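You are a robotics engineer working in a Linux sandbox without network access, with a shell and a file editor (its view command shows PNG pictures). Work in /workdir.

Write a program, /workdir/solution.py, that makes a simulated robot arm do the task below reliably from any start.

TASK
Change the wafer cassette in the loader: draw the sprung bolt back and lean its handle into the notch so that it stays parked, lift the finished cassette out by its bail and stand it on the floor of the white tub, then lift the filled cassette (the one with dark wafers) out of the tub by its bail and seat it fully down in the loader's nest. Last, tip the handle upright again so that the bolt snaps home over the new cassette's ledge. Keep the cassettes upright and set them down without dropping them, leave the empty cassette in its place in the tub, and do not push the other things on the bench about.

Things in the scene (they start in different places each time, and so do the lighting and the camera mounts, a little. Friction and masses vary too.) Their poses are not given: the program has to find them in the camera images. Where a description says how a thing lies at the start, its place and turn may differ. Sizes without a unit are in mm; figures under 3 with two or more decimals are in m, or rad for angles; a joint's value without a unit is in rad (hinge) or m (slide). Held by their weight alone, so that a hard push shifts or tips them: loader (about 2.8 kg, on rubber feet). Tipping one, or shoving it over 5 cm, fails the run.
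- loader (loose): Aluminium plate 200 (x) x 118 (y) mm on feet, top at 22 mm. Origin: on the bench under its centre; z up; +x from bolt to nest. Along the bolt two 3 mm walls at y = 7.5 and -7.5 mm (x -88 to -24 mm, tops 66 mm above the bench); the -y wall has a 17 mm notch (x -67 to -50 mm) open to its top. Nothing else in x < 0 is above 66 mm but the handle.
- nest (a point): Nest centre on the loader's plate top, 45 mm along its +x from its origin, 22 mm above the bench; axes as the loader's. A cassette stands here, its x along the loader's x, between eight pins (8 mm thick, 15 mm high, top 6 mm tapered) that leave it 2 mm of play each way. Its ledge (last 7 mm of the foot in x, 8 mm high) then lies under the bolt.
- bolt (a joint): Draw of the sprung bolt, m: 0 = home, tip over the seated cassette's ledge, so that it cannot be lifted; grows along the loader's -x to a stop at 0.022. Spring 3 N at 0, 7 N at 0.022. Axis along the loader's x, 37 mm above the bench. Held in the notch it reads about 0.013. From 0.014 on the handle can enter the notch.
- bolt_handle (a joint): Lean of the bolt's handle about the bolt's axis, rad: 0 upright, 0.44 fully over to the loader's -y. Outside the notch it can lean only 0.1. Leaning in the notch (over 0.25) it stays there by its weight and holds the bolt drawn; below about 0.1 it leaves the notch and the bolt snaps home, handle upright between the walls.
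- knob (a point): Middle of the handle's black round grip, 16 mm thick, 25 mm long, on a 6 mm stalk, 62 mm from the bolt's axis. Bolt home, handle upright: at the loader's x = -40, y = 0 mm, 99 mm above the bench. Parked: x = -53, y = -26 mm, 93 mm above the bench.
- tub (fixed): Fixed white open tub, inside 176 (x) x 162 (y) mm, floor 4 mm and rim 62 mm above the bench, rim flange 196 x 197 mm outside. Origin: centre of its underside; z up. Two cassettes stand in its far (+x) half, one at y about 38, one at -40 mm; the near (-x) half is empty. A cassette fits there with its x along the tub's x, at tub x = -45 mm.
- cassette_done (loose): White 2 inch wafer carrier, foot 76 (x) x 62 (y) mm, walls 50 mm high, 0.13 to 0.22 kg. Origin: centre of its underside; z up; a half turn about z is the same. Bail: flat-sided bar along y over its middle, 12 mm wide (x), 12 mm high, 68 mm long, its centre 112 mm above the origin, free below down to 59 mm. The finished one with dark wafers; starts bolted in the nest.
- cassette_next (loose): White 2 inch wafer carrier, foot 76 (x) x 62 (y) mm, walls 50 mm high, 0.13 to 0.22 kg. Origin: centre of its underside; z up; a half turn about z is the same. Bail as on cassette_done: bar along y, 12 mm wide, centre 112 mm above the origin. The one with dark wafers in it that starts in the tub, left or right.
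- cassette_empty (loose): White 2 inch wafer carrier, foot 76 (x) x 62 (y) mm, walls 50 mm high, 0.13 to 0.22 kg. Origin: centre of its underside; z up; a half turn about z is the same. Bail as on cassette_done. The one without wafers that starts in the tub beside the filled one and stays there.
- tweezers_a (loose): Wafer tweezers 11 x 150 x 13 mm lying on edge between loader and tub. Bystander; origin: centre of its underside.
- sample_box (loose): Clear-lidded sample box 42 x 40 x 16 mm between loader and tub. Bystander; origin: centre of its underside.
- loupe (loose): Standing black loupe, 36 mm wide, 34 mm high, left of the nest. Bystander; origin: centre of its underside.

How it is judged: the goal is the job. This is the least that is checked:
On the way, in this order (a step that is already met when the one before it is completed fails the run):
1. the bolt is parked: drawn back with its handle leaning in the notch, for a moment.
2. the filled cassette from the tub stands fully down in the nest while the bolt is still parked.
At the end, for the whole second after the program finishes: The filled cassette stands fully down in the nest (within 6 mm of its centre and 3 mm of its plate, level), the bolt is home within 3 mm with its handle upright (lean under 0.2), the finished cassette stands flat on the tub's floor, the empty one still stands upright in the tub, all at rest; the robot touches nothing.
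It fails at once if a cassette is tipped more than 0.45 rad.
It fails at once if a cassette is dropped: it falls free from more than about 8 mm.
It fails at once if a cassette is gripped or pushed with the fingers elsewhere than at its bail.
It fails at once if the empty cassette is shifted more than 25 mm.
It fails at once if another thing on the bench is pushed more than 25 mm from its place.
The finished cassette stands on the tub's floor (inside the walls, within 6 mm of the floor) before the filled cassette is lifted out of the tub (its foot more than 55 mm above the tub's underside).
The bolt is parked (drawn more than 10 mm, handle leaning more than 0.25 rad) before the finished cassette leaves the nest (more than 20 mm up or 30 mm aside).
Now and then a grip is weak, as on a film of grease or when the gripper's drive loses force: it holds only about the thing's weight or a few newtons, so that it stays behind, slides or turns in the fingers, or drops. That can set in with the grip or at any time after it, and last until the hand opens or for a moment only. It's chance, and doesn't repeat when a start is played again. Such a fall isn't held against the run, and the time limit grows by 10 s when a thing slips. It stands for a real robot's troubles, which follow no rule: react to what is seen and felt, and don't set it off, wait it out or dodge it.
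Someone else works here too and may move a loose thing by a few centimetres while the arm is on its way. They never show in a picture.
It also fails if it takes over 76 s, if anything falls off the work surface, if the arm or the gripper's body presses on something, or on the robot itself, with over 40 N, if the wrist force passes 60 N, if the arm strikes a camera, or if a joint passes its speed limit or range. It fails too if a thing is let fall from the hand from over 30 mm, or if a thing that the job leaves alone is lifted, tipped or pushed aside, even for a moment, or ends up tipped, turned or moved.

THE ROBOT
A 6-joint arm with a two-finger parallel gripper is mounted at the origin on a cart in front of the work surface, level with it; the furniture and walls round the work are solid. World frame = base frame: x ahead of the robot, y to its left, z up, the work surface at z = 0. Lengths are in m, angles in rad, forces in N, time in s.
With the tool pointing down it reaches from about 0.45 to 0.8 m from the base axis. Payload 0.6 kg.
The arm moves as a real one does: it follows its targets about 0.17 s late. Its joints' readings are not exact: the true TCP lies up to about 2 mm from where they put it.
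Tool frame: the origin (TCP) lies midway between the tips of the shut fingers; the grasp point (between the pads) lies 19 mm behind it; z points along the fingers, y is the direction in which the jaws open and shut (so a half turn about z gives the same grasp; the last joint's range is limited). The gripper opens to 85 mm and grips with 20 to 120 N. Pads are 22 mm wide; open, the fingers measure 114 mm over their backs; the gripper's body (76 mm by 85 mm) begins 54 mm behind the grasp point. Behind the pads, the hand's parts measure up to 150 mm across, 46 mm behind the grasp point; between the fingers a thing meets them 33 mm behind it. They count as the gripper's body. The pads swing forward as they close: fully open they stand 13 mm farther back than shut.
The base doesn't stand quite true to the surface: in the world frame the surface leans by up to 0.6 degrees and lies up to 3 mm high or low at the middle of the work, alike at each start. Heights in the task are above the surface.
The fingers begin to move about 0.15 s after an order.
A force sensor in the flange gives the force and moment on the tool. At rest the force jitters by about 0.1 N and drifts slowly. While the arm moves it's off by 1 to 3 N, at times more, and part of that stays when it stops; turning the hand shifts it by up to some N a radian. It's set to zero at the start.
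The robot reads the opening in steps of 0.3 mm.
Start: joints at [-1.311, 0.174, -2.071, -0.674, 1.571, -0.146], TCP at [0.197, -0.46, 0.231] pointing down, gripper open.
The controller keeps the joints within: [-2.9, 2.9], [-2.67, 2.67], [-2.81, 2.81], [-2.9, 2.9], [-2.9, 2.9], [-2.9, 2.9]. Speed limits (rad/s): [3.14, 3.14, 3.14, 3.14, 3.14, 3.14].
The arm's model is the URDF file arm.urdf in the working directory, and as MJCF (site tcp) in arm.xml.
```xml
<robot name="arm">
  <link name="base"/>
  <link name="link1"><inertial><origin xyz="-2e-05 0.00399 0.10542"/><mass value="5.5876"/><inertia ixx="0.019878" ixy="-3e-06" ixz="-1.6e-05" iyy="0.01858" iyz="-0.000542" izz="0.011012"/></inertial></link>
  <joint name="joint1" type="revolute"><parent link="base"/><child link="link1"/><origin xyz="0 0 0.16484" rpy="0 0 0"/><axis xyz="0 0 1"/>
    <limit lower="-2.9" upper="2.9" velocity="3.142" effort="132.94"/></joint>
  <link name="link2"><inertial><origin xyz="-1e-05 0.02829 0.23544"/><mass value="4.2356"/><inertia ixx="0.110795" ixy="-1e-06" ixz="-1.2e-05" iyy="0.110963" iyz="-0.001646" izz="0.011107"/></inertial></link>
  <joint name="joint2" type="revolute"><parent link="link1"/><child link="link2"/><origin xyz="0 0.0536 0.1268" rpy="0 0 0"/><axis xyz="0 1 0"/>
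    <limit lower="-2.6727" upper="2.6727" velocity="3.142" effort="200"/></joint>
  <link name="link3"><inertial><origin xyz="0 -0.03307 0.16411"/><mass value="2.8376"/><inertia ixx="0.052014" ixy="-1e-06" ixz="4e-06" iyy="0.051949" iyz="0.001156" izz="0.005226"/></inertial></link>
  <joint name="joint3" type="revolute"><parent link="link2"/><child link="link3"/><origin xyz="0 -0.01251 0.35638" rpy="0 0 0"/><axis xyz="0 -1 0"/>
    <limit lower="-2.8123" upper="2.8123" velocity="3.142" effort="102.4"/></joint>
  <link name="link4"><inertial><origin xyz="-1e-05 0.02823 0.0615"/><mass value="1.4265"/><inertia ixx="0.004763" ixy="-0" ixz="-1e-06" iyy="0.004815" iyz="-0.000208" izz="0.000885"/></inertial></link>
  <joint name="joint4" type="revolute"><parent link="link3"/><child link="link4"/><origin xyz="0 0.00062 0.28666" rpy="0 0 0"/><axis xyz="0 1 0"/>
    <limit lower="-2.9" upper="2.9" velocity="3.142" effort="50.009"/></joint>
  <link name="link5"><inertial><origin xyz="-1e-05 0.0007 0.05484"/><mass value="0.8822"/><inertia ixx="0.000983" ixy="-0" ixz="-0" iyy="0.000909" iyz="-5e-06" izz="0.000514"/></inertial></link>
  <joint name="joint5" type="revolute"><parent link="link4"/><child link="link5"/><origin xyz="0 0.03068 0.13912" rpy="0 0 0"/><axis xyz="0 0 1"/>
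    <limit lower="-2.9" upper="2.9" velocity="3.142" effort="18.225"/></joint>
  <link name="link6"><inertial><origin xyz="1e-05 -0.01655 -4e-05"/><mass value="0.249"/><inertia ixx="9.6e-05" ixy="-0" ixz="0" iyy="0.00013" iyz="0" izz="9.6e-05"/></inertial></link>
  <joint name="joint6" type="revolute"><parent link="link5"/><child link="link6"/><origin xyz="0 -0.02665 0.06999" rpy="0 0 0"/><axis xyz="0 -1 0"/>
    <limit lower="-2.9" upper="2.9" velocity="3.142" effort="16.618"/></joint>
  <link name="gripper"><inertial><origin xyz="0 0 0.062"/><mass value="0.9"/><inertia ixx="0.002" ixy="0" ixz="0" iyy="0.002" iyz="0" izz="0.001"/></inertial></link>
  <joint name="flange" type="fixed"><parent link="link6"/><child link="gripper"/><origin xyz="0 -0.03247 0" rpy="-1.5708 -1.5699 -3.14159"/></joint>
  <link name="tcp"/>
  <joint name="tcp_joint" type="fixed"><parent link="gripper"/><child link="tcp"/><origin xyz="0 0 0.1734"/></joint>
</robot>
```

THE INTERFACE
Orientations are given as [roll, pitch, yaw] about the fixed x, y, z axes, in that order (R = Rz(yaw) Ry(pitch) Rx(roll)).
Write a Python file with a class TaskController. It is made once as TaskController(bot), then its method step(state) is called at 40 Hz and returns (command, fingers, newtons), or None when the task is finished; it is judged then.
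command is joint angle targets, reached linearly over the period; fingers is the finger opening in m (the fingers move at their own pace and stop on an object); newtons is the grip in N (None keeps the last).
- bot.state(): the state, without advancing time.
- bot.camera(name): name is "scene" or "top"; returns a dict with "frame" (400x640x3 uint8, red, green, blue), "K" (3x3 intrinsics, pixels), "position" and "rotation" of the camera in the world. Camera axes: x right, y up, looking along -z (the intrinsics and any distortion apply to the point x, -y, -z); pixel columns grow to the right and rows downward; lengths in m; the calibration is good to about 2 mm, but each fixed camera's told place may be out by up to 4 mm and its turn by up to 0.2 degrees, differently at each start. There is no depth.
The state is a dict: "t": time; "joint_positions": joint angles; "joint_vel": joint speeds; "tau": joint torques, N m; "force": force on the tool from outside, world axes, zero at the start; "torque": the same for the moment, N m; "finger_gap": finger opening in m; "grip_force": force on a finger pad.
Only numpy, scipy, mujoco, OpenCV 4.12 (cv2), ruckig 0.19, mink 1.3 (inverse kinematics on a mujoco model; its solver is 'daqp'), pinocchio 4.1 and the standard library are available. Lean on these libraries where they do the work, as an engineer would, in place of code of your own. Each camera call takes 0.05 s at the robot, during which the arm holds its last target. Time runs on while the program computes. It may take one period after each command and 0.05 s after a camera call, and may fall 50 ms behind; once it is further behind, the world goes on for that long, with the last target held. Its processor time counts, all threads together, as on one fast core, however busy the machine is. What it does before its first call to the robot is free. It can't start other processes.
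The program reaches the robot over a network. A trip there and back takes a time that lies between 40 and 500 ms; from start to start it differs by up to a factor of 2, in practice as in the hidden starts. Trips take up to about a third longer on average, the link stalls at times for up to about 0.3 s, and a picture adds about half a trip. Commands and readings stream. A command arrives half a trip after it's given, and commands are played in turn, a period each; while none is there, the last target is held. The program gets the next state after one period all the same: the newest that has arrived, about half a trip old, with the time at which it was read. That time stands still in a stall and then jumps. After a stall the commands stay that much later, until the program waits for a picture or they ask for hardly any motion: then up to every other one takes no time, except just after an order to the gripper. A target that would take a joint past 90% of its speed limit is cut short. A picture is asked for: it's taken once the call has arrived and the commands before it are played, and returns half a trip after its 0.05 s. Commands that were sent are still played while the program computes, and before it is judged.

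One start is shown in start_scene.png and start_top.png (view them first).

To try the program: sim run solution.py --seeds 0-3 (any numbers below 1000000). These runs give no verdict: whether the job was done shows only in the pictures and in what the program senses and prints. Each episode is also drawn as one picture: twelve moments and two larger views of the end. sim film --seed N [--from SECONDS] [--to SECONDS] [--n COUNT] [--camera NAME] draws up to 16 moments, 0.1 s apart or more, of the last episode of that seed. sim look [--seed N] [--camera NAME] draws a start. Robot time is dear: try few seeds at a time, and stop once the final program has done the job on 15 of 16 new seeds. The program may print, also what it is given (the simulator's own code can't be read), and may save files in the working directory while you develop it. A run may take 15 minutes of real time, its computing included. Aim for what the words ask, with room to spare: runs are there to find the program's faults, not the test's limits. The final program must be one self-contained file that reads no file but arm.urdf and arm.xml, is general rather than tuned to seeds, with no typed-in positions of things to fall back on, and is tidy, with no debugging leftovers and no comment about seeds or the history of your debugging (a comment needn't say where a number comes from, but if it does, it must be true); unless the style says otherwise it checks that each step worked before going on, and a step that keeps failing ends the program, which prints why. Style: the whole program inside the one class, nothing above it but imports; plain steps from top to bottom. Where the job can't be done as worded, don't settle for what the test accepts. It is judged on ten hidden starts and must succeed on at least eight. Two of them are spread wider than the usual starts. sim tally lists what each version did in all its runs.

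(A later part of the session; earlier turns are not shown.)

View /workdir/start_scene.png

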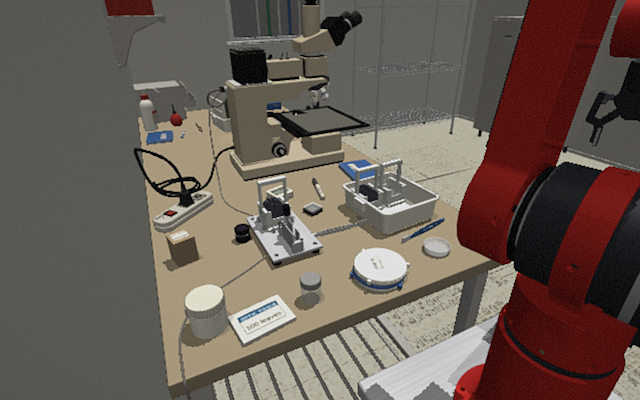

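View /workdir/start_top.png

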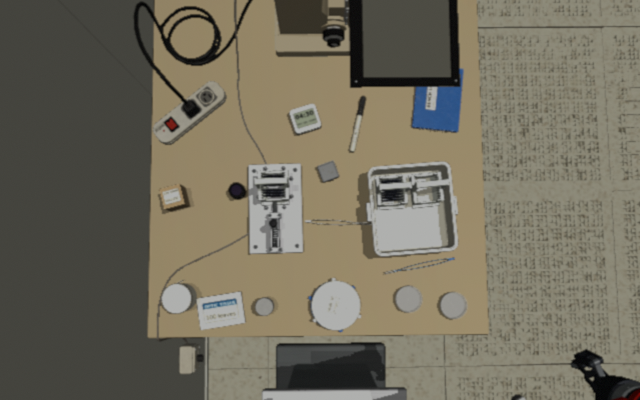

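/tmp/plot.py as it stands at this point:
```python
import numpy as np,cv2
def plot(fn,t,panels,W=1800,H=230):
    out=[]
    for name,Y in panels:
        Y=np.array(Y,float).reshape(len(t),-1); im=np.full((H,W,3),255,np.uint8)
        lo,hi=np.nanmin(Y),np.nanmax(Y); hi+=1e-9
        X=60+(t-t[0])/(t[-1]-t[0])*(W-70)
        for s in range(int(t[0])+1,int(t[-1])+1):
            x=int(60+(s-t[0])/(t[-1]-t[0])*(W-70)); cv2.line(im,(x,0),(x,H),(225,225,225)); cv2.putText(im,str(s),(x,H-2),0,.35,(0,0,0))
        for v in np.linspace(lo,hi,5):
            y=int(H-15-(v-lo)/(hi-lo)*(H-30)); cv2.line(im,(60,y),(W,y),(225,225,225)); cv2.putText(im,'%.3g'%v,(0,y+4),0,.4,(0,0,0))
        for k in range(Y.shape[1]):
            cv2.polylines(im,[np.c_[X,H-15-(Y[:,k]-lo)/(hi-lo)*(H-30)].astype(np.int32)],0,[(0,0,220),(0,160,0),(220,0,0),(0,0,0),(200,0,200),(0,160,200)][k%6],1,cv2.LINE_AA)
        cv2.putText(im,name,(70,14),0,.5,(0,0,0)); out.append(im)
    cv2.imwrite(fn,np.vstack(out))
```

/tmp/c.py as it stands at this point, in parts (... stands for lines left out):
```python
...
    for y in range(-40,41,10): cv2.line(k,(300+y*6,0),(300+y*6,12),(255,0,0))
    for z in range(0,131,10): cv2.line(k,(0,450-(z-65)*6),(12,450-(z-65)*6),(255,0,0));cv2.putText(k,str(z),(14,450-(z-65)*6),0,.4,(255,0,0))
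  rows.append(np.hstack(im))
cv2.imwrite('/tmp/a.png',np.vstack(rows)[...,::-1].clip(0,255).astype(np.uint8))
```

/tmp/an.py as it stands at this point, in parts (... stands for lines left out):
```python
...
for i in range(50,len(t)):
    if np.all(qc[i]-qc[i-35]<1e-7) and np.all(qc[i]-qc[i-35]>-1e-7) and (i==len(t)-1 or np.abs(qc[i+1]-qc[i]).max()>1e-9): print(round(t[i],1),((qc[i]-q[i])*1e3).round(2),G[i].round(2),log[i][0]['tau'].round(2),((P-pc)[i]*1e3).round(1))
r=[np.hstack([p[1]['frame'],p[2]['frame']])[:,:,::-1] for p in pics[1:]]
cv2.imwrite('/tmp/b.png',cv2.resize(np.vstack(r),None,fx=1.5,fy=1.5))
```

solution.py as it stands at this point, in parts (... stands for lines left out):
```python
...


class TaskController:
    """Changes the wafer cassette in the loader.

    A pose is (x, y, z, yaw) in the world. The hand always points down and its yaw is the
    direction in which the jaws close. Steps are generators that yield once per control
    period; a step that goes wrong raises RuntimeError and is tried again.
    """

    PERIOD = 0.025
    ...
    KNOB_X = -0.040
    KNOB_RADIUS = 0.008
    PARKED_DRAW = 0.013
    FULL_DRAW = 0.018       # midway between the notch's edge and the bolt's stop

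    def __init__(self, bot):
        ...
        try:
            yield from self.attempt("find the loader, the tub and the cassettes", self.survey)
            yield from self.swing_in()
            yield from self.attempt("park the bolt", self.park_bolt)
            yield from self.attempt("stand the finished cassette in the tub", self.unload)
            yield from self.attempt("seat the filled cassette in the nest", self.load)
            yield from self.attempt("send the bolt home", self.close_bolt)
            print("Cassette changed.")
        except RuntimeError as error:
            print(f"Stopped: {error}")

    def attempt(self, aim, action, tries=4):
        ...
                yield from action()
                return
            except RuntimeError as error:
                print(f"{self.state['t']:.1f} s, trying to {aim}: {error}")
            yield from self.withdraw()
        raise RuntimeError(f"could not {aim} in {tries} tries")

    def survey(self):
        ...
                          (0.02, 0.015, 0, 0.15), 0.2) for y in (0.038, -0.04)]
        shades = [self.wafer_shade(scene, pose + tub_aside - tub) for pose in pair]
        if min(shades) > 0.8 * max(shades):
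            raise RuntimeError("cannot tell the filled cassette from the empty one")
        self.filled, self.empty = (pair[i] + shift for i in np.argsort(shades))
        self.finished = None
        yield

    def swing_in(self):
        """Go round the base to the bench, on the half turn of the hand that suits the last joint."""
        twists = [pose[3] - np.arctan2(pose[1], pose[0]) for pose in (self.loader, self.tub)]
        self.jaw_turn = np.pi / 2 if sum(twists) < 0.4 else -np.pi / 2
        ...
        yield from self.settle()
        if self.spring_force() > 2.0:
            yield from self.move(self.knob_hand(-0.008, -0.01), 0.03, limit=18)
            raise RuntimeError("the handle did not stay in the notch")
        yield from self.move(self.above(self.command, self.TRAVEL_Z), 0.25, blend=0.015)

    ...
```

```bash
cd /workdir; cat > solution.py <<'E'
import cv2
import mink
import mujoco
import numpy as np
import ruckig
from scipy.spatial.transform import Rotation


class TaskController:
    """Changes the wafer cassette in the loader.

    A pose is (x, y, z, roll, pitch, yaw) in the world. The hand's pose is that of its TCP, with
    z up and x the direction in which the jaws close. Steps are generators that yield once per
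    control period; a step that goes wrong raises RuntimeError and is tried again.
    """

    PERIOD = 0.025
    OPEN = 0.040            # finger opening round the knob or a bail
    GRIP = 40.0
    TRAVEL_Z = 0.165        # empty fingertips clear every bail
    CARRY_Z = 0.140         # the foot of a carried cassette clears every bail
    BAIL_Z = 0.112
    PAD_DEPTH = 0.019
    NEST = (0.045, 0.0, 0.022)
    TUB_FLOOR = 0.004
    KNOB_FACE = -0.032      # loader x of the knob's +x side, bolt home
    PARKED_DRAW = 0.013
    FULL_DRAW = 0.018       # midway between the notch's edge and the bolt's stop

    def __init__(self, bot):
        self.bot = bot
        self.make_outlines()
        model = mujoco.MjModel.from_xml_path("arm.xml")
        self.planned = mink.Configuration(model)
        self.measured = mink.Configuration(model)
        self.tcp_task = mink.FrameTask("tcp", "site", position_cost=1.0, orientation_cost=1.0)
        self.ruckig = ruckig.Ruckig(6, self.PERIOD)
        self.motion = ruckig.InputParameter(6)
        self.motion.synchronization = ruckig.Synchronization.Phase
        self.jaw_turn = np.pi / 2
        self.fingers = self.OPEN
        self.held = None        # name of the cassette in the hand
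        self.in_hand = None     # its pose relative to the hand
        self.forces = []
        self.force_zero = np.zeros(3)
        self.sense(bot.state())
        self.planned.update(self.state["joint_positions"])
        self.halt()
        self.steps = self.run()

    def step(self, state):
        self.sense(state)
        try:
            next(self.steps)
        except StopIteration:
            return None
        return self.solve_joints(), self.fingers, self.GRIP

    # ---------------------------------------------------------------- the job

    def run(self):
        try:
            yield from self.attempt("find the things on the bench", self.survey)
            yield from self.swing_in()
            yield from self.attempt("park the bolt", self.park_bolt)
            yield from self.attempt("stand the finished cassette in the tub", self.unload)
            yield from self.attempt("seat the filled cassette in the nest", self.load)
            yield from self.attempt("send the bolt home", self.close_bolt)
            print("Cassette changed.")
        except RuntimeError as error:
            print(f"Stopped: {error}")

    def attempt(self, aim, action, tries=5):
        for self.failures in range(tries):
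            try:
                yield from action()
                return
            except RuntimeError as error:
                print(f"{self.state['t']:.1f} s, trying to {aim}: {error}")
            yield from self.withdraw()
        raise RuntimeError(f"could not {aim} in {tries} tries")

    def survey(self):
        """Find everything from above, then tie both cameras to what was found."""
        yield
        self.stations = (-1.0, 1.0)
        self.bias = {"top": np.zeros((2, 3)), "scene": np.zeros((2, 3))}
        top, scene = self.look("top"), self.look("scene")
        reach = np.array([0.58, 0, 0, 0, 0, 0])
        tub = self.find("tub", [top], reach, x=0.2, y=0.4, yaw=0.75)
        loader = self.find("loader", [top], reach, x=0.2, y=0.4, yaw=1.4)
        pair = [self.find("empty", [top], self.at(tub, 0.04, y, self.TUB_FLOOR), x=0.02, y=0.015, yaw=0.15)
                for y in (0.038, -0.04)]
        mismatch = np.array([(pose - self.find(name, [scene], pose, x=0.025, y=0.025))[:3]
                             for name, pose in (("tub", tub), ("loader", loader))])
        self.stations = (tub[1], loader[1])
        self.bias["scene"] = mismatch

        shades = [self.wafer_shade(scene, pose) for pose in pair]
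        if min(shades) > 0.8 * max(shades):
            raise RuntimeError("cannot tell the filled cassette from the empty one")
        self.poses = {"tub": tub, "loader": loader, "finished": self.at(loader, *self.NEST),
                      "filled": pair[np.argmin(shades)], "empty": pair[np.argmax(shades)]}

        # Across its line of sight the scene camera is as good as the top one: split the difference.
        across = np.cross(loader[:3] - scene["position"], (0, 0, 1))
        self.recalibrate(-across * (across @ mismatch[1]) / (across @ across) / 2)

    def swing_in(self):
        """Go round the base to the bench, on the half turn of the hand that suits the last joint."""
        loader, tub = self.poses["loader"], self.poses["tub"]
        twists = [pose[5] - np.arctan2(pose[1], pose[0]) for pose in (loader, tub)]
        self.jaw_turn = np.pi / 2 if max(twists) + min(twists) < 0.6 else -np.pi / 2
        self.sense(self.state)
        self.halt()
        via = self.above((self.command + loader) / 2, self.command[2])
        via[:2] *= 0.55 / np.linalg.norm(via[:2])
        yield from self.move(via, 0.5, blend=0.2)

    def park_bolt(self):
        """One pad draws the knob and drags it into the notch; it slides before it can tip the loader."""
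        yield from self.touch_knob(0.0, 0.0, 0.0)
        yield from self.move(self.knob_hand(self.FULL_DRAW), 0.03, limit=16)
        yield from self.settle()
        yield from self.move(self.knob_hand(self.FULL_DRAW, -0.031, -0.006), 0.04, limit=18)
        yield from self.settle()
        yield from self.move(self.knob_hand(0.005, -0.029, -0.006), 0.03, limit=18)
        yield from self.settle()
        if self.spring_force() > 2.0:
            yield from self.move(self.knob_hand(-0.008, -0.01), 0.03, limit=18)
            raise RuntimeError("the handle did not stay in the notch")
        yield from self.rise()

    def unload(self):
        if not self.held:
            yield from self.pick("finished")
        yield from self.carry(self.tub_place())
        view = self.look("scene")
        self.see_in_hand(view)
        for name in ("filled", "empty"):
            self.track(name, view, needed=False)
        place = self.tub_place()
        yield from self.carry(place)
        yield from self.move(self.hand_for(place, 0.010), 0.12, limit=10)
        yield from self.set_down(place, 0.006)

    def load(self):
        if not self.held:
            yield from self.pick("filled")
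        yield from self.carry(self.at(self.poses["loader"], *self.NEST))
        for height, speed in ((0.035, 0.2), (0.019, 0.06)):
            view = self.look("scene")
            self.see_in_hand(view)
            if self.track("loader", view):
                yield from self.carry(self.at(self.poses["loader"], *self.NEST))
            nudge = ((0, 0), (0, 0), (0, 0.003), (0, -0.003), (0.003, 0))[self.failures]
            place = self.at(self.at(self.poses["loader"], *self.NEST), *nudge)
            yield from self.move(self.hand_for(place, height), speed, limit=10)
            yield from self.settle()
        yield from self.set_down(place, 0.004)

    def close_bolt(self):
        """Draw the knob off the notch's edge, drag it upright and let the spring follow the pad home."""
        yield from self.touch_knob(self.PARKED_DRAW, -0.026, -0.006)
        yield from self.move(self.knob_hand(self.FULL_DRAW - 0.001, -0.026, -0.006), 0.03, limit=16)
        yield from self.settle()
        yield from self.move(self.knob_hand(self.FULL_DRAW - 0.001, 0.004), 0.04, limit=18)
        yield from self.settle()
        yield from self.move(self.knob_hand(-0.006, 0.002), 0.035, limit=18)
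        yield from self.settle()
        draw = yield from self.feel_knob(self.PARKED_DRAW + 0.003, 0.002, 0.0)
        yield from self.move(self.knob_hand(-0.008), 0.04, limit=18)
        if draw > 0.0025:
            raise RuntimeError(f"the bolt stopped {draw * 1000:.0f} mm short of home")
        yield from self.rise()
        yield from self.settle()

    # ---------------------------------------------------------------- the knob

    def knob_hand(self, draw, y=0.0, z=0.0):
        """Hand pose that puts the +x pad against the knob when the bolt is drawn by so much."""
        return self.at(self.poses["loader"], self.KNOB_FACE - draw - self.OPEN / 2, y, 0.086 + z)

    def spring_force(self):
        return self.axes(self.command)[:, 0] @ self.force

    def touch_knob(self, draw, y, z):
        """Straddle the knob and feel for it; where it is met corrects the cameras."""
        yield from self.approach("loader", lambda: self.knob_hand(draw - 0.010, y, z))
        error = (yield from self.feel_knob(draw + 0.010, y, z)) - draw
        self.recalibrate(-error * self.axes(self.poses["loader"])[:, 0])

    def feel_knob(self, deepest, y, z):
        """Move the pad along the bolt until the spring answers; return the draw at which it did."""
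        self.tare()
        if not (yield from self.move(self.knob_hand(deepest, y, z), 0.015, limit=12,
                                     until=lambda: self.spring_force() > 1.8)):
            raise RuntimeError("the pad did not meet the knob")
        return -self.relative(self.knob_hand(0.0), self.hand)[0]

    # ---------------------------------------------------------------- the cassettes

    def bail_hand(self, name):
        pose = self.poses[name]
        x, y, z = self.at(pose, z=self.BAIL_Z)[:3]
        return np.array([x, y, z - self.PAD_DEPTH, 0, 0, pose[5]])

    def hand_for(self, place, height):
        """Hand pose that holds the cassette upright, so high above a place."""
        turn = self.at(place, z=height) - np.r_[0, 0, 0, self.in_hand[3:]]
        return self.at(turn, *-self.in_hand[:3])

    def tub_place(self):
        """The spot in the tub's near half that is clearest of the other two cassettes."""
        others = [self.relative(self.poses["tub"], self.poses[name]) for name in ("filled", "empty")]

        def room(y):
            return min(0.006, *(max(other[0] - 0.034, abs(other[1] - y) - 0.068) for other in others))

        y = max((-0.03, -0.042, 0.042), key=room)
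        if room(y) < 0:
            raise RuntimeError("there is no room in the tub")
        return self.at(self.poses["tub"], -0.042, y, self.TUB_FLOOR)

    def pick(self, name):
        yield from self.approach(name, lambda: self.bail_hand(name))
        self.tare()
        self.fingers = 0.0
        for _ in range(60):
            yield
            if self.state["grip_force"] > 0.5 * self.GRIP or self.state["finger_gap"] < 0.005:
                break
        yield from self.pause(0.15)
        if not 0.008 < self.state["finger_gap"] < 0.016:
            raise RuntimeError("the fingers did not close on the bail")
        self.held = name
        self.in_hand = np.array([0, 0, self.PAD_DEPTH - self.BAIL_Z, 0, 0, 0])
        yield from self.move(self.at(self.command, z=0.020), 0.04, limit=25, comply=True, blend=0.002)
        yield from self.move(self.above(self.command, self.CARRY_Z - self.in_hand[2]), 0.2, limit=15)
        yield from self.settle(0.002)
        self.see_in_hand(self.look("scene"))

    def carry(self, place):
        goal = self.hand_for(place, self.CARRY_Z - place[2])
        if abs(goal[2] - self.command[2]) > 0.005:
            yield from self.move(self.above(self.command, goal[2]), 0.2, limit=15)
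        yield from self.move(goal, 0.35, limit=15)
        yield from self.settle()

    def set_down(self, place, tolerance):
        """Lower until the cassette is borne, giving way sideways; let go only at the right height."""
        name = self.held
        yield from self.settle()
        self.tare()
        landed = yield from self.move(self.hand_for(place, -0.010), 0.012, limit=30, comply=True,
                                      until=lambda: self.force[2] > 5.0)
        self.halt()
        self.poses[name] = self.at(self.hand, *self.in_hand[:3])
        height = self.poses[name][2] - place[2]
        if not landed or height > tolerance:
            raise RuntimeError(f"the cassette came to a stop {height * 1000:.0f} mm above its place")
        self.poses[name][2:5] = place[2:5]
        yield from self.pause(0.15)
        yield from self.release()
        yield from self.rise()

    def release(self):
        self.held = None
        self.fingers = self.OPEN
        for _ in range(60):
            if self.state["finger_gap"] > self.OPEN - 0.008:
                return
            yield
        raise RuntimeError("the fingers did not open")

    def withdraw(self):
        """After a failed try: back up to a safe height, still holding what is held."""
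        self.halt()
        if self.held and self.state["finger_gap"] > 0.008:
            yield from self.move(self.at(self.command, z=0.03), 0.05, limit=40, comply=True)
        else:
            yield from self.release()
            yield from self.rise()

    # ---------------------------------------------------------------- motion

    def approach(self, name, target):
        """Come down on a thing from above, starting afresh if it is seen to have been moved."""
        for _ in range(4):
            yield from self.move(self.above(target(), self.TRAVEL_Z), 0.5, limit=20)
            yield from self.settle(0.003)
            if self.track(name, self.look("scene")):
                continue
            self.tare()
            yield from self.move(target(), 0.12, limit=8)
            yield from self.settle()
            if not self.track(name, self.look("scene"), needed=False):
                return
            yield from self.rise()
        raise RuntimeError(f"the {name} keeps moving")

    def rise(self):
        yield from self.move(self.above(self.command, max(self.TRAVEL_Z, self.command[2])), 0.25, blend=0.008)

    def move(self, goal, speed, limit=np.inf, blend=0.0, until=None, comply=False):
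        """Go to a pose; return True if `until` ended the move early.

        limit: force at which to give up. blend: hand over to the next move so far from the goal.
        comply: give way to sideways forces.
        """
        motion, output, goal = self.motion, ruckig.OutputParameter(6), goal.copy()
        motion.max_velocity = [speed] * 3 + [0.6, 0.6, 1.5]
        motion.max_acceleration = [1.2] * 3 + [3.0, 3.0, 5.0]
        motion.max_jerk = [10.0] * 3 + [30.0] * 3
        self.ruckig.reset()
        waited = 0
        while waited < 16:
            if until and until():
                return True
            if np.linalg.norm(self.force) > limit:
                raise RuntimeError(f"met an unexpected force of {np.linalg.norm(self.force):.0f} N")
            if comply:
                push = self.force[:2]
                give = push * max(0, 1 - 1.5 / (np.linalg.norm(push) + 1e-9)) * 0.0008 * self.PERIOD
                goal[:2] += give
                self.command[:2] += give
            # While feeling its way the command must not run ahead of what is known about the arm.
            if not until or np.linalg.norm((self.command - self.hand)[:3]) < 0.36 * speed:
                motion.current_position, motion.target_position = self.command, goal
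                result = self.ruckig.update(motion, output)
                output.pass_to_input(motion)
                self.command = np.array(output.new_position)
                arrived = result == ruckig.Result.Finished
            else:
                arrived = True
            yield from self.tick()
            if not until and (arrived or np.linalg.norm((goal - self.command)[:3]) < blend):
                return False
            waited = waited + 1 if arrived and self.fresh else 0 if not arrived else waited
        return False

    def settle(self, tolerance=0.0006):
        for _ in range(40):
            if np.linalg.norm((self.command - self.hand)[:3]) < tolerance:
                return
            yield from self.tick()

    def pause(self, seconds):
        for _ in range(round(seconds / self.PERIOD)):
            yield from self.tick()

    def tick(self):
        yield
        if self.held and self.state["finger_gap"] < 0.006:
            name, self.held = self.held, None
            raise RuntimeError(f"the {name} cassette slipped out of the fingers")

    def halt(self):
        """Take the command back to where the hand is."""
        self.command = self.hand.copy()
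        self.motion.current_velocity = self.motion.current_acceleration = [0.0] * 6

    def tare(self):
        self.force_zero = np.mean(self.forces, axis=0)
        self.force = np.zeros(3)

    def sense(self, state):
        self.fresh = not self.forces or state["t"] > self.state["t"]
        self.state = state
        if self.fresh:
            self.forces = self.forces[-4:] + [state["force"]]
        self.force = np.mean(self.forces[-2:], axis=0) - self.force_zero
        self.measured.update(state["joint_positions"])
        tcp = self.measured.get_transform_frame_to_world("tcp", "site")
        turn = Rotation.from_matrix(tcp.rotation().as_matrix()) * self.tool_turn().inv()
        self.hand = np.r_[tcp.translation(), turn.as_euler("xyz")]

    def tool_turn(self):
        return Rotation.from_euler("xyz", (np.pi, 0, self.jaw_turn))

    def solve_joints(self):
        turn = mink.SO3.from_matrix(self.axes(self.command) @ self.tool_turn().as_matrix())
        self.tcp_task.set_target(mink.SE3.from_rotation_and_translation(turn, self.command[:3]))
        for _ in range(2):
            self.planned.integrate_inplace(mink.solve_ik(self.planned, [self.tcp_task], 1.0, "daqp", 1e-8), 1.0)
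        return self.planned.q.copy()

    # ---------------------------------------------------------------- poses

    @staticmethod
    def axes(pose):
        return Rotation.from_euler("xyz", pose[3:]).as_matrix()

    def at(self, pose, x=0.0, y=0.0, z=0.0):
        return np.r_[pose[:3] + self.axes(pose) @ (x, y, z), pose[3:]]

    def relative(self, frame, pose):
        return np.r_[(pose - frame)[:3] @ self.axes(frame), (pose - frame)[3:]]

    @staticmethod
    def above(pose, z):
        return np.r_[pose[:2], z, pose[3:]]

    # ---------------------------------------------------------------- vision

    def make_outlines(self):
        """Each thing is a set of edge points (position, direction) with the brighter side on the left."""
        def edges(corners, pitch, trim=0.0):
            rows = []
            for start, end in zip(np.array(corners[:-1], float), corners[1:]):
                length = np.linalg.norm(end - start)
                along = (end - start) / length
                count = max(1, round((length - 2 * trim) / pitch))
                for offset in trim + (np.arange(count) + 0.5) / count * (length - 2 * trim):
                    rows.append(np.r_[(start + offset * along) / 1000, along])
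            return np.array(rows)

        def face(x0, x1, y0, y1, z):
            return [(x0, y0, z), (x1, y0, z), (x1, y1, z), (x0, y1, z), (x0, y0, z)]

        plate = edges(face(-100, 100, -59, 59, 22), 5, trim=2)
        rim = np.vstack([edges(face(-98, 98, -91, 91, 62), 7, trim=18),
                         edges(face(-91, 91, -84, 84, 62)[::-1], 14, trim=12)])
        bail = edges(face(-5, 5, -33, 33, 117.5), 2.5)
        walls = [edges(face(x, x + 24, y, y + 5.5, 50), 3) for x in (-31, 7) for y in (-31, 25.5)]
        window = edges([(-29.5, -18, 49), (-29.5, -18, 31), (-29.5, 18, 31), (-29.5, 18, 49)], 2.5)
        with_wafers = np.vstack([bail, *walls, window])
        self.outlines = {"loader": plate, "tub": rim, "empty": np.vstack([bail, *walls]),
                         "finished": with_wafers, "filled": with_wafers}
        self.least_match = {"loader": 0.3, "tub": 0.25, "empty": 0.2, "finished": 0.22, "filled": 0.22}

    def look(self, camera):
        """Take a picture and work out its edges, in blue, where white things differ most from the bench."""
        shot = self.bot.camera(camera)
        blue = cv2.GaussianBlur(shot["frame"][..., 2].astype(np.float32), (0, 0), 0.6)
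        slope = np.dstack([cv2.Scharr(blue, -1, 1, 0), cv2.Scharr(blue, -1, 0, 1)]) / 32
        slope /= cv2.magnitude(slope[..., 0], slope[..., 1])[..., None] + 12
        spread = [cv2.dilate(cv2.transform(slope, np.array([[np.cos(angle), np.sin(angle)]])), np.ones((3, 3)))
                  for angle in np.arange(12) * np.pi / 6]
        projection = shot["K"] @ np.diag([1, -1, -1]) @ Rotation.from_euler("xyz", shot["rotation"]).as_matrix().T
        return {"camera": camera, "frame": shot["frame"], "position": np.array(shot["position"]),
                "projection": projection, "slope": slope, "spread": np.maximum(np.vstack(spread), 0)}

    def eye(self, view, y):
        """The camera's position, corrected for things at this y between the tub and the loader."""
        return view["position"] + [np.interp(y, self.stations, axis) for axis in self.bias[view["camera"]].T]

    def recalibrate(self, shift):
        for name in self.poses:
            self.poses[name] = self.poses[name] + np.r_[shift, 0, 0, 0]
        for camera in self.bias:
            self.bias[camera] = self.bias[camera] + shift

    def match(self, view, outline, places, turns, rough):
        """How well the outline lies on the picture's edges, for each place (rows) and turn (columns)."""
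        base = np.float32((places - self.eye(view, places[:, 1].mean())) @ view["projection"].T)
        height = len(view["frame"])
        scores = []
        for turn in view["projection"] @ Rotation.from_euler("xyz", turns).as_matrix():
            points, along = np.float32(outline[:, :3] @ turn.T), outline[:, 3:] @ turn.T
            middle = points + base.mean(axis=0)
            along = along[:, :2] * middle[:, 2:] - middle[:, :2] * along[:, 2:]
            normals = np.c_[along[:, 1], -along[:, 0]] / np.linalg.norm(along, axis=1, keepdims=True)
            depth = base[:, 2:] + points[:, 2]
            columns, rows = (base[:, :1] + points[:, 0]) / depth, (base[:, 1:2] + points[:, 1]) / depth
            if rough:
                sector = np.round(np.arctan2(normals[:, 1], normals[:, 0]) * 6 / np.pi) % 12
                rows = rows.clip(0, height - 1) + np.float32(height * sector)
                scores.append(cv2.remap(view["spread"], columns, rows, cv2.INTER_NEAREST).mean(axis=1))
            else:
                slopes = cv2.remap(view["slope"], columns, rows, cv2.INTER_LINEAR)
                scores.append(slopes.reshape(len(base), -1) @ np.float32(normals).ravel() / len(normals))
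        return np.transpose(scores)

    def search(self, name, views, centre, counts, steps, rough):
        """Match on a grid of poses along the centre's axes; return the poses and their scores."""
        ticks = [np.arange(-count, count + 1) * step for count, step in zip(counts, steps)]
        places, turns = (np.stack(np.meshgrid(*part), axis=-1).reshape(-1, 3) for part in (ticks[:3], ticks[3:]))
        places, turns = centre[:3] + places @ self.axes(centre).T, centre[3:] + turns
        outline = self.outlines[name][::2 if rough else 1]
        scores = np.mean([self.match(view, outline, places, turns, rough) for view in views], axis=0)
        return places, turns, scores

    def fit(self, name, views, guess, avoid=(), x=0.0, y=0.0, z=0.0, roll=0.0, pitch=0.0, yaw=0.0):
        """Best pose and its score within the given ranges of a guess, away from the poses to avoid."""
        spans = np.array([x, y, z, roll, pitch, yaw])
        radius = np.linalg.norm(self.outlines[name][:, :2], axis=1).max()
        steps = np.array([0.005, 0.005, 0.004, 0.07, 0.07, min(0.0065 / radius, 0.12)])
        places, turns, scores = self.search(name, views, guess, np.ceil(spans / steps), steps, rough=True)
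        for pose in avoid:
            scores[np.linalg.norm(places[:, :2] - pose[:2], axis=1) < 0.045] = -1
        starts = []
        for _ in range(5):
            place, turn = np.unravel_index(scores.argmax(), scores.shape)
            starts.append(np.r_[places[place], turns[turn]])
            scores[np.ix_(np.abs(places - places[place]).max(axis=1) < 0.006,
                          np.all(np.abs(turns - turns[turn]) < 1.5 * steps[3:], axis=1))] = -1
        for _ in range(4):
            steps = steps / 2
            results = []
            for start in starts:
                places, turns, scores = self.search(name, views, start, 2 * (spans > 0), steps, rough=False)
                place, turn = np.unravel_index(scores.argmax(), scores.shape)
                results.append((np.r_[places[place], turns[turn]], scores.max()))
            pose, score = max(results, key=lambda result: result[1])
            starts = [pose]
        return pose, score

    def find(self, name, views, guess, **ranges):
        pose, score = self.fit(name, views, guess, **ranges)
        if score < self.least_match[name]:
            raise RuntimeError(f"cannot see the {name}")
        return pose

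    def wafer_shade(self, view, pose):
        """Brightness where the wafers of a cassette would be."""
        points = np.array([self.at(pose, x, y, 0.056)[:3] for x in (-0.018, -0.009, 0, 0.009)
                           for y in (-0.008, 0, 0.008)])
        pixels = (points - self.eye(view, pose[1])) @ view["projection"].T
        columns, rows = np.round(pixels[:, :2] / pixels[:, 2:]).astype(int).T
        return np.median(view["frame"][rows, columns].mean(axis=1))

    def track(self, name, view, needed=True):
        """Look for a thing round its last pose; return True if it has been moved."""
        if name == "finished" and self.in_nest(name):
            return self.track("loader", view, needed)
        old = self.poses[name]
        others = [self.poses[other] for other in ("finished", "filled", "empty")
                  if name != "loader" and other not in (name, self.held)]
        pose, score = self.fit(name, [view], old, avoid=others, x=0.06, y=0.06, yaw=0.4)
        if score < self.least_match[name]:
            if needed:
                raise RuntimeError(f"cannot see the {name}")
            return False
        slack = (0.0025, 0.025) if name == "loader" else (0.005, 0.1)
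        if np.linalg.norm((pose - old)[:2]) < slack[0] and abs(pose[5] - old[5]) < slack[1]:
            return False
        if name == "loader":
            for cassette in filter(self.in_nest, ("finished", "filled")):
                self.poses[cassette] = self.at(pose, *self.NEST)
        self.poses[name] = pose
        return True

    def in_nest(self, name):
        return np.abs(self.relative(self.poses["loader"], self.poses[name])[:3] - self.NEST).max() < 0.004

    def see_in_hand(self, view):
        """The jaws fix the cassette's x and yaw; see how it sits along, below and about them."""
        guess = self.at(self.hand, 0, 0, self.PAD_DEPTH - self.BAIL_Z - 0.008)
        pose = self.find(self.held, [view], guess, y=0.015, z=0.016)
        self.in_hand = self.relative(self.hand, pose)
E
cat > devtail.py <<'E'


import pickle, os, time, inspect
Base = TaskController
class TaskController(Base):
    def __init__(s, bot):
        s.log=[]; s.shots=[]; s.fits=[]; s.ev=[]
        np.set_printoptions(suppress=True,linewidth=200,precision=1,floatmode='fixed')
        super().__init__(bot)
    def say(s,*a): s.ev.append('%5.1f '%s.state['t']+' '.join(map(str,a)))
    def look(s,c):
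        v=super().look(c); v['i']=len(s.shots); s.shots.append((s.state['t'],{k:v[k] for k in('camera','frame','position','projection')},s.hand.copy())); return v
    def fit(s,name,views,guess,**k):
        t=time.process_time();p,sc=super().fit(name,views,guess,**k)
        s.fits.append((views[0]['i'],name,p,s.eye(views[0],p[1]),guess,k,{c:b.copy() for c,b in s.bias.items()},s.stations))
        s.say('fit',name,views[0]['camera'],views[0]['i'],s.relative(guess,p)*1e3,'%.2f'%sc,'%.0fms'%((time.process_time()-t)*1e3)); return p,sc
    def recalibrate(s,d): s.say('recal',d*1e3); super().recalibrate(d)
    def see_in_hand(s,v): super().see_in_hand(v); s.say('inhand',s.in_hand*1e3)
    def feel_knob(s,*a):
        d=yield from super().feel_knob(*a); s.say('KNOB %.1f'%(d*1e3)); return d
    def release(s):
        if s.held:
            f=s.poses['loader' if s.held=='filled' else 'tub']
            s.say('RELEASE',s.held,s.relative(f,s.at(s.hand,*s.in_hand[:3]))*1e3,s.force,'z %.1f'%(s.hand[2]*1e3))
        yield from super().release()
    def step(s,st):
        try: r=super().step(st)
        except Exception:
            import traceback; print(traceback.format_exc()); r=None
        s.log.append((st,s.command.copy(),s.hand.copy(),s.force.copy(),s.fingers))
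        if r is None or len(s.log)%200==0 or (st['t']>70 and len(s.log)%40==0):
            if not hasattr(s,'fn'): s.fn='logs/%d.pkl'%len(os.listdir('logs'))
            if r is None or st['t']>70: pickle.dump((s.log,s.shots,s.fits,s.ev,getattr(s,'poses',None)),open(s.fn,'wb'))
            if r is None: print(s.fn)
        return r
E
cat > dev.sh <<'E'
#!/bin/bash
mkdir -p logs; cat solution.py devtail.py $2 > dev.py; sim run dev.py --seeds $1
E
cat > show.py <<'E'
import pickle,sys,numpy as np,cv2
sys.path.insert(0,'/tmp');from plot import plot
from scipy.spatial.transform import Rotation as Ro
log,shots,fits,ev,poses=pickle.load(open('logs/%s.pkl'%sys.argv[1],'rb'))
print('\n'.join(ev))
if len(sys.argv)>3: log=[l for l in log if float(sys.argv[2])<l[0]['t']<float(sys.argv[3])]
A=lambda k:np.array([l[0][k] for l in log]);t=A('t');C=np.array([l[1] for l in log]);H=np.array([l[2] for l in log]);F=np.array([l[3] for l in log])
Fl=Ro.from_euler('z',-H[:,5]).apply(F)
plot('/tmp/a.png',t,[('z',np.c_[C[:,2],H[:,2]]),('xy',H[:,:2]-H[0,:2]),('err',np.clip((C-H)[:,:3]*1e3,-8,8)),('F hand',Fl),('F raw z',np.clip(A('force')[:,2],-5,3)),('gap',np.clip(A('finger_gap'),0,.042)),('grip',A('grip_force'))],H=190)
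exec(open('solution.py').read());s=TaskController.__new__(TaskController);s.make_outlines()
ims=[]
for i,(tt,v,h) in enumerate(shots):
    im=cv2.resize(v['frame'][...,::-1],None,fx=2,fy=2,interpolation=cv2.INTER_CUBIC)
    for f in fits:
        if f[0]==i:
            u=(s.outlines[f[1]][::2,:3]@s.axes(f[2]).T+f[2][:3]-f[3])@v['projection'].T
            for p in (u[:,:2]/u[:,2:]*2+.5).round().astype(int): im[p[1],p[0]]=(0,0,255)
    im=im[220:600,380:980].copy();cv2.putText(im,'%d %.1f'%(i,tt),(5,15),0,.5,(0,255,255));ims.append(im)
while len(ims)%3: ims.append(ims[0]*0)
cv2.imwrite('/tmp/b.png',np.vstack([np.hstack(ims[i:i+3]) for i in range(0,len(ims),3)]))
E
chmod +x dev.sh; time ./dev.sh 1; python show.py 0
```

```text
seed 1: ran (28.67 s, 0.36 s of it while the program computed)
  peaks (forces smoothed over 0.04 s; joint_speed as a share of its limit): {'wrist_N': 8.36, 'joint_speed': 0.29}
  printed:
    18.1 s, trying to stand the finished cassette in the tub: cannot see the finished
    20.1 s, trying to stand the finished cassette in the tub: cannot see the finished
    22.1 s, trying to stand the finished cassette in the tub: cannot see the finished
    24.2 s, trying to stand the finished cassette in the tub: cannot see the finished
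    26.2 s, trying to stand the finished cassette in the tub: cannot see the finished
    Stopped: could not stand the finished cassette in the tub in 5 tries
    logs/0.pkl
seed 1 drawn, picture: /workdir/pics/film_18_1.png
1 run
  0.0 fit tub top 0 [ -68.1 -225.1    0.0    0.0    0.0  -57.5] 0.61 132ms
  0.0 fit loader top 0 [-75.3 217.1   0.0   0.0   0.0 627.8] 0.60 200ms
  0.0 fit empty top 0 [3.1 3.1 0.0 0.0 0.0 0.0] 0.52 4ms
  0.0 fit empty top 0 [  2.9   0.9   0.0   0.0   0.0 -37.5] 0.46 4ms
  0.0 fit tub scene 1 [ 0.6 -0.9  0.0  0.0  0.0  0.0] 0.49 0ms
  0.0 fit loader scene 1 [-5.0 -0.0  0.0  0.0  0.0  0.0] 0.47 0ms
  0.0 recal [-0.4 -1.8  0.0]
  3.8 fit loader scene 2 [-0.3  2.2  0.0  0.0  0.0  0.0] 0.39 8ms
  5.5 fit loader scene 3 [-0.5  1.6  0.0  0.0  0.0 -3.6] 0.41 8ms
  6.6 KNOB -0.2
  6.6 recal [0.2 0.1 0.0]
 11.6 fit loader scene 4 [ 0.3  1.6  0.0  0.0  0.0 25.0] 0.37 8ms
 13.0 fit loader scene 5 [ 0.2  1.2  0.0  0.0  0.0 21.4] 0.37 8ms
 15.4 fit finished scene 6 [ 0.0 -1.6  5.0  0.0  0.0  0.0] 0.25 4ms
 15.4 inhand [  0.0  -1.6 -96.0   0.0   0.0   0.0]
 18.1 fit finished scene 7 [ 0.0 -4.7  1.5  0.0  0.0  0.0] 0.16 0ms
 20.1 fit finished scene 8 [-0.0 -5.0  1.3  0.0  0.0  0.0] 0.18 4ms
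 22.1 fit finished scene 9 [-0.0 -4.7  1.3  0.0  0.0  0.0] 0.17 4ms
 24.2 fit finished scene 10 [-0.0 -5.3  1.2  0.0  0.0  0.0] 0.17 4ms
 26.2 fit finished scene 11 [-0.0 -5.3  1.2  0.0  0.0  0.0] 0.17 0ms

real	0m43.485s
user	0m0.028s
sys	0m0.006s
```

View /tmp/a.png

View /tmp/b.png

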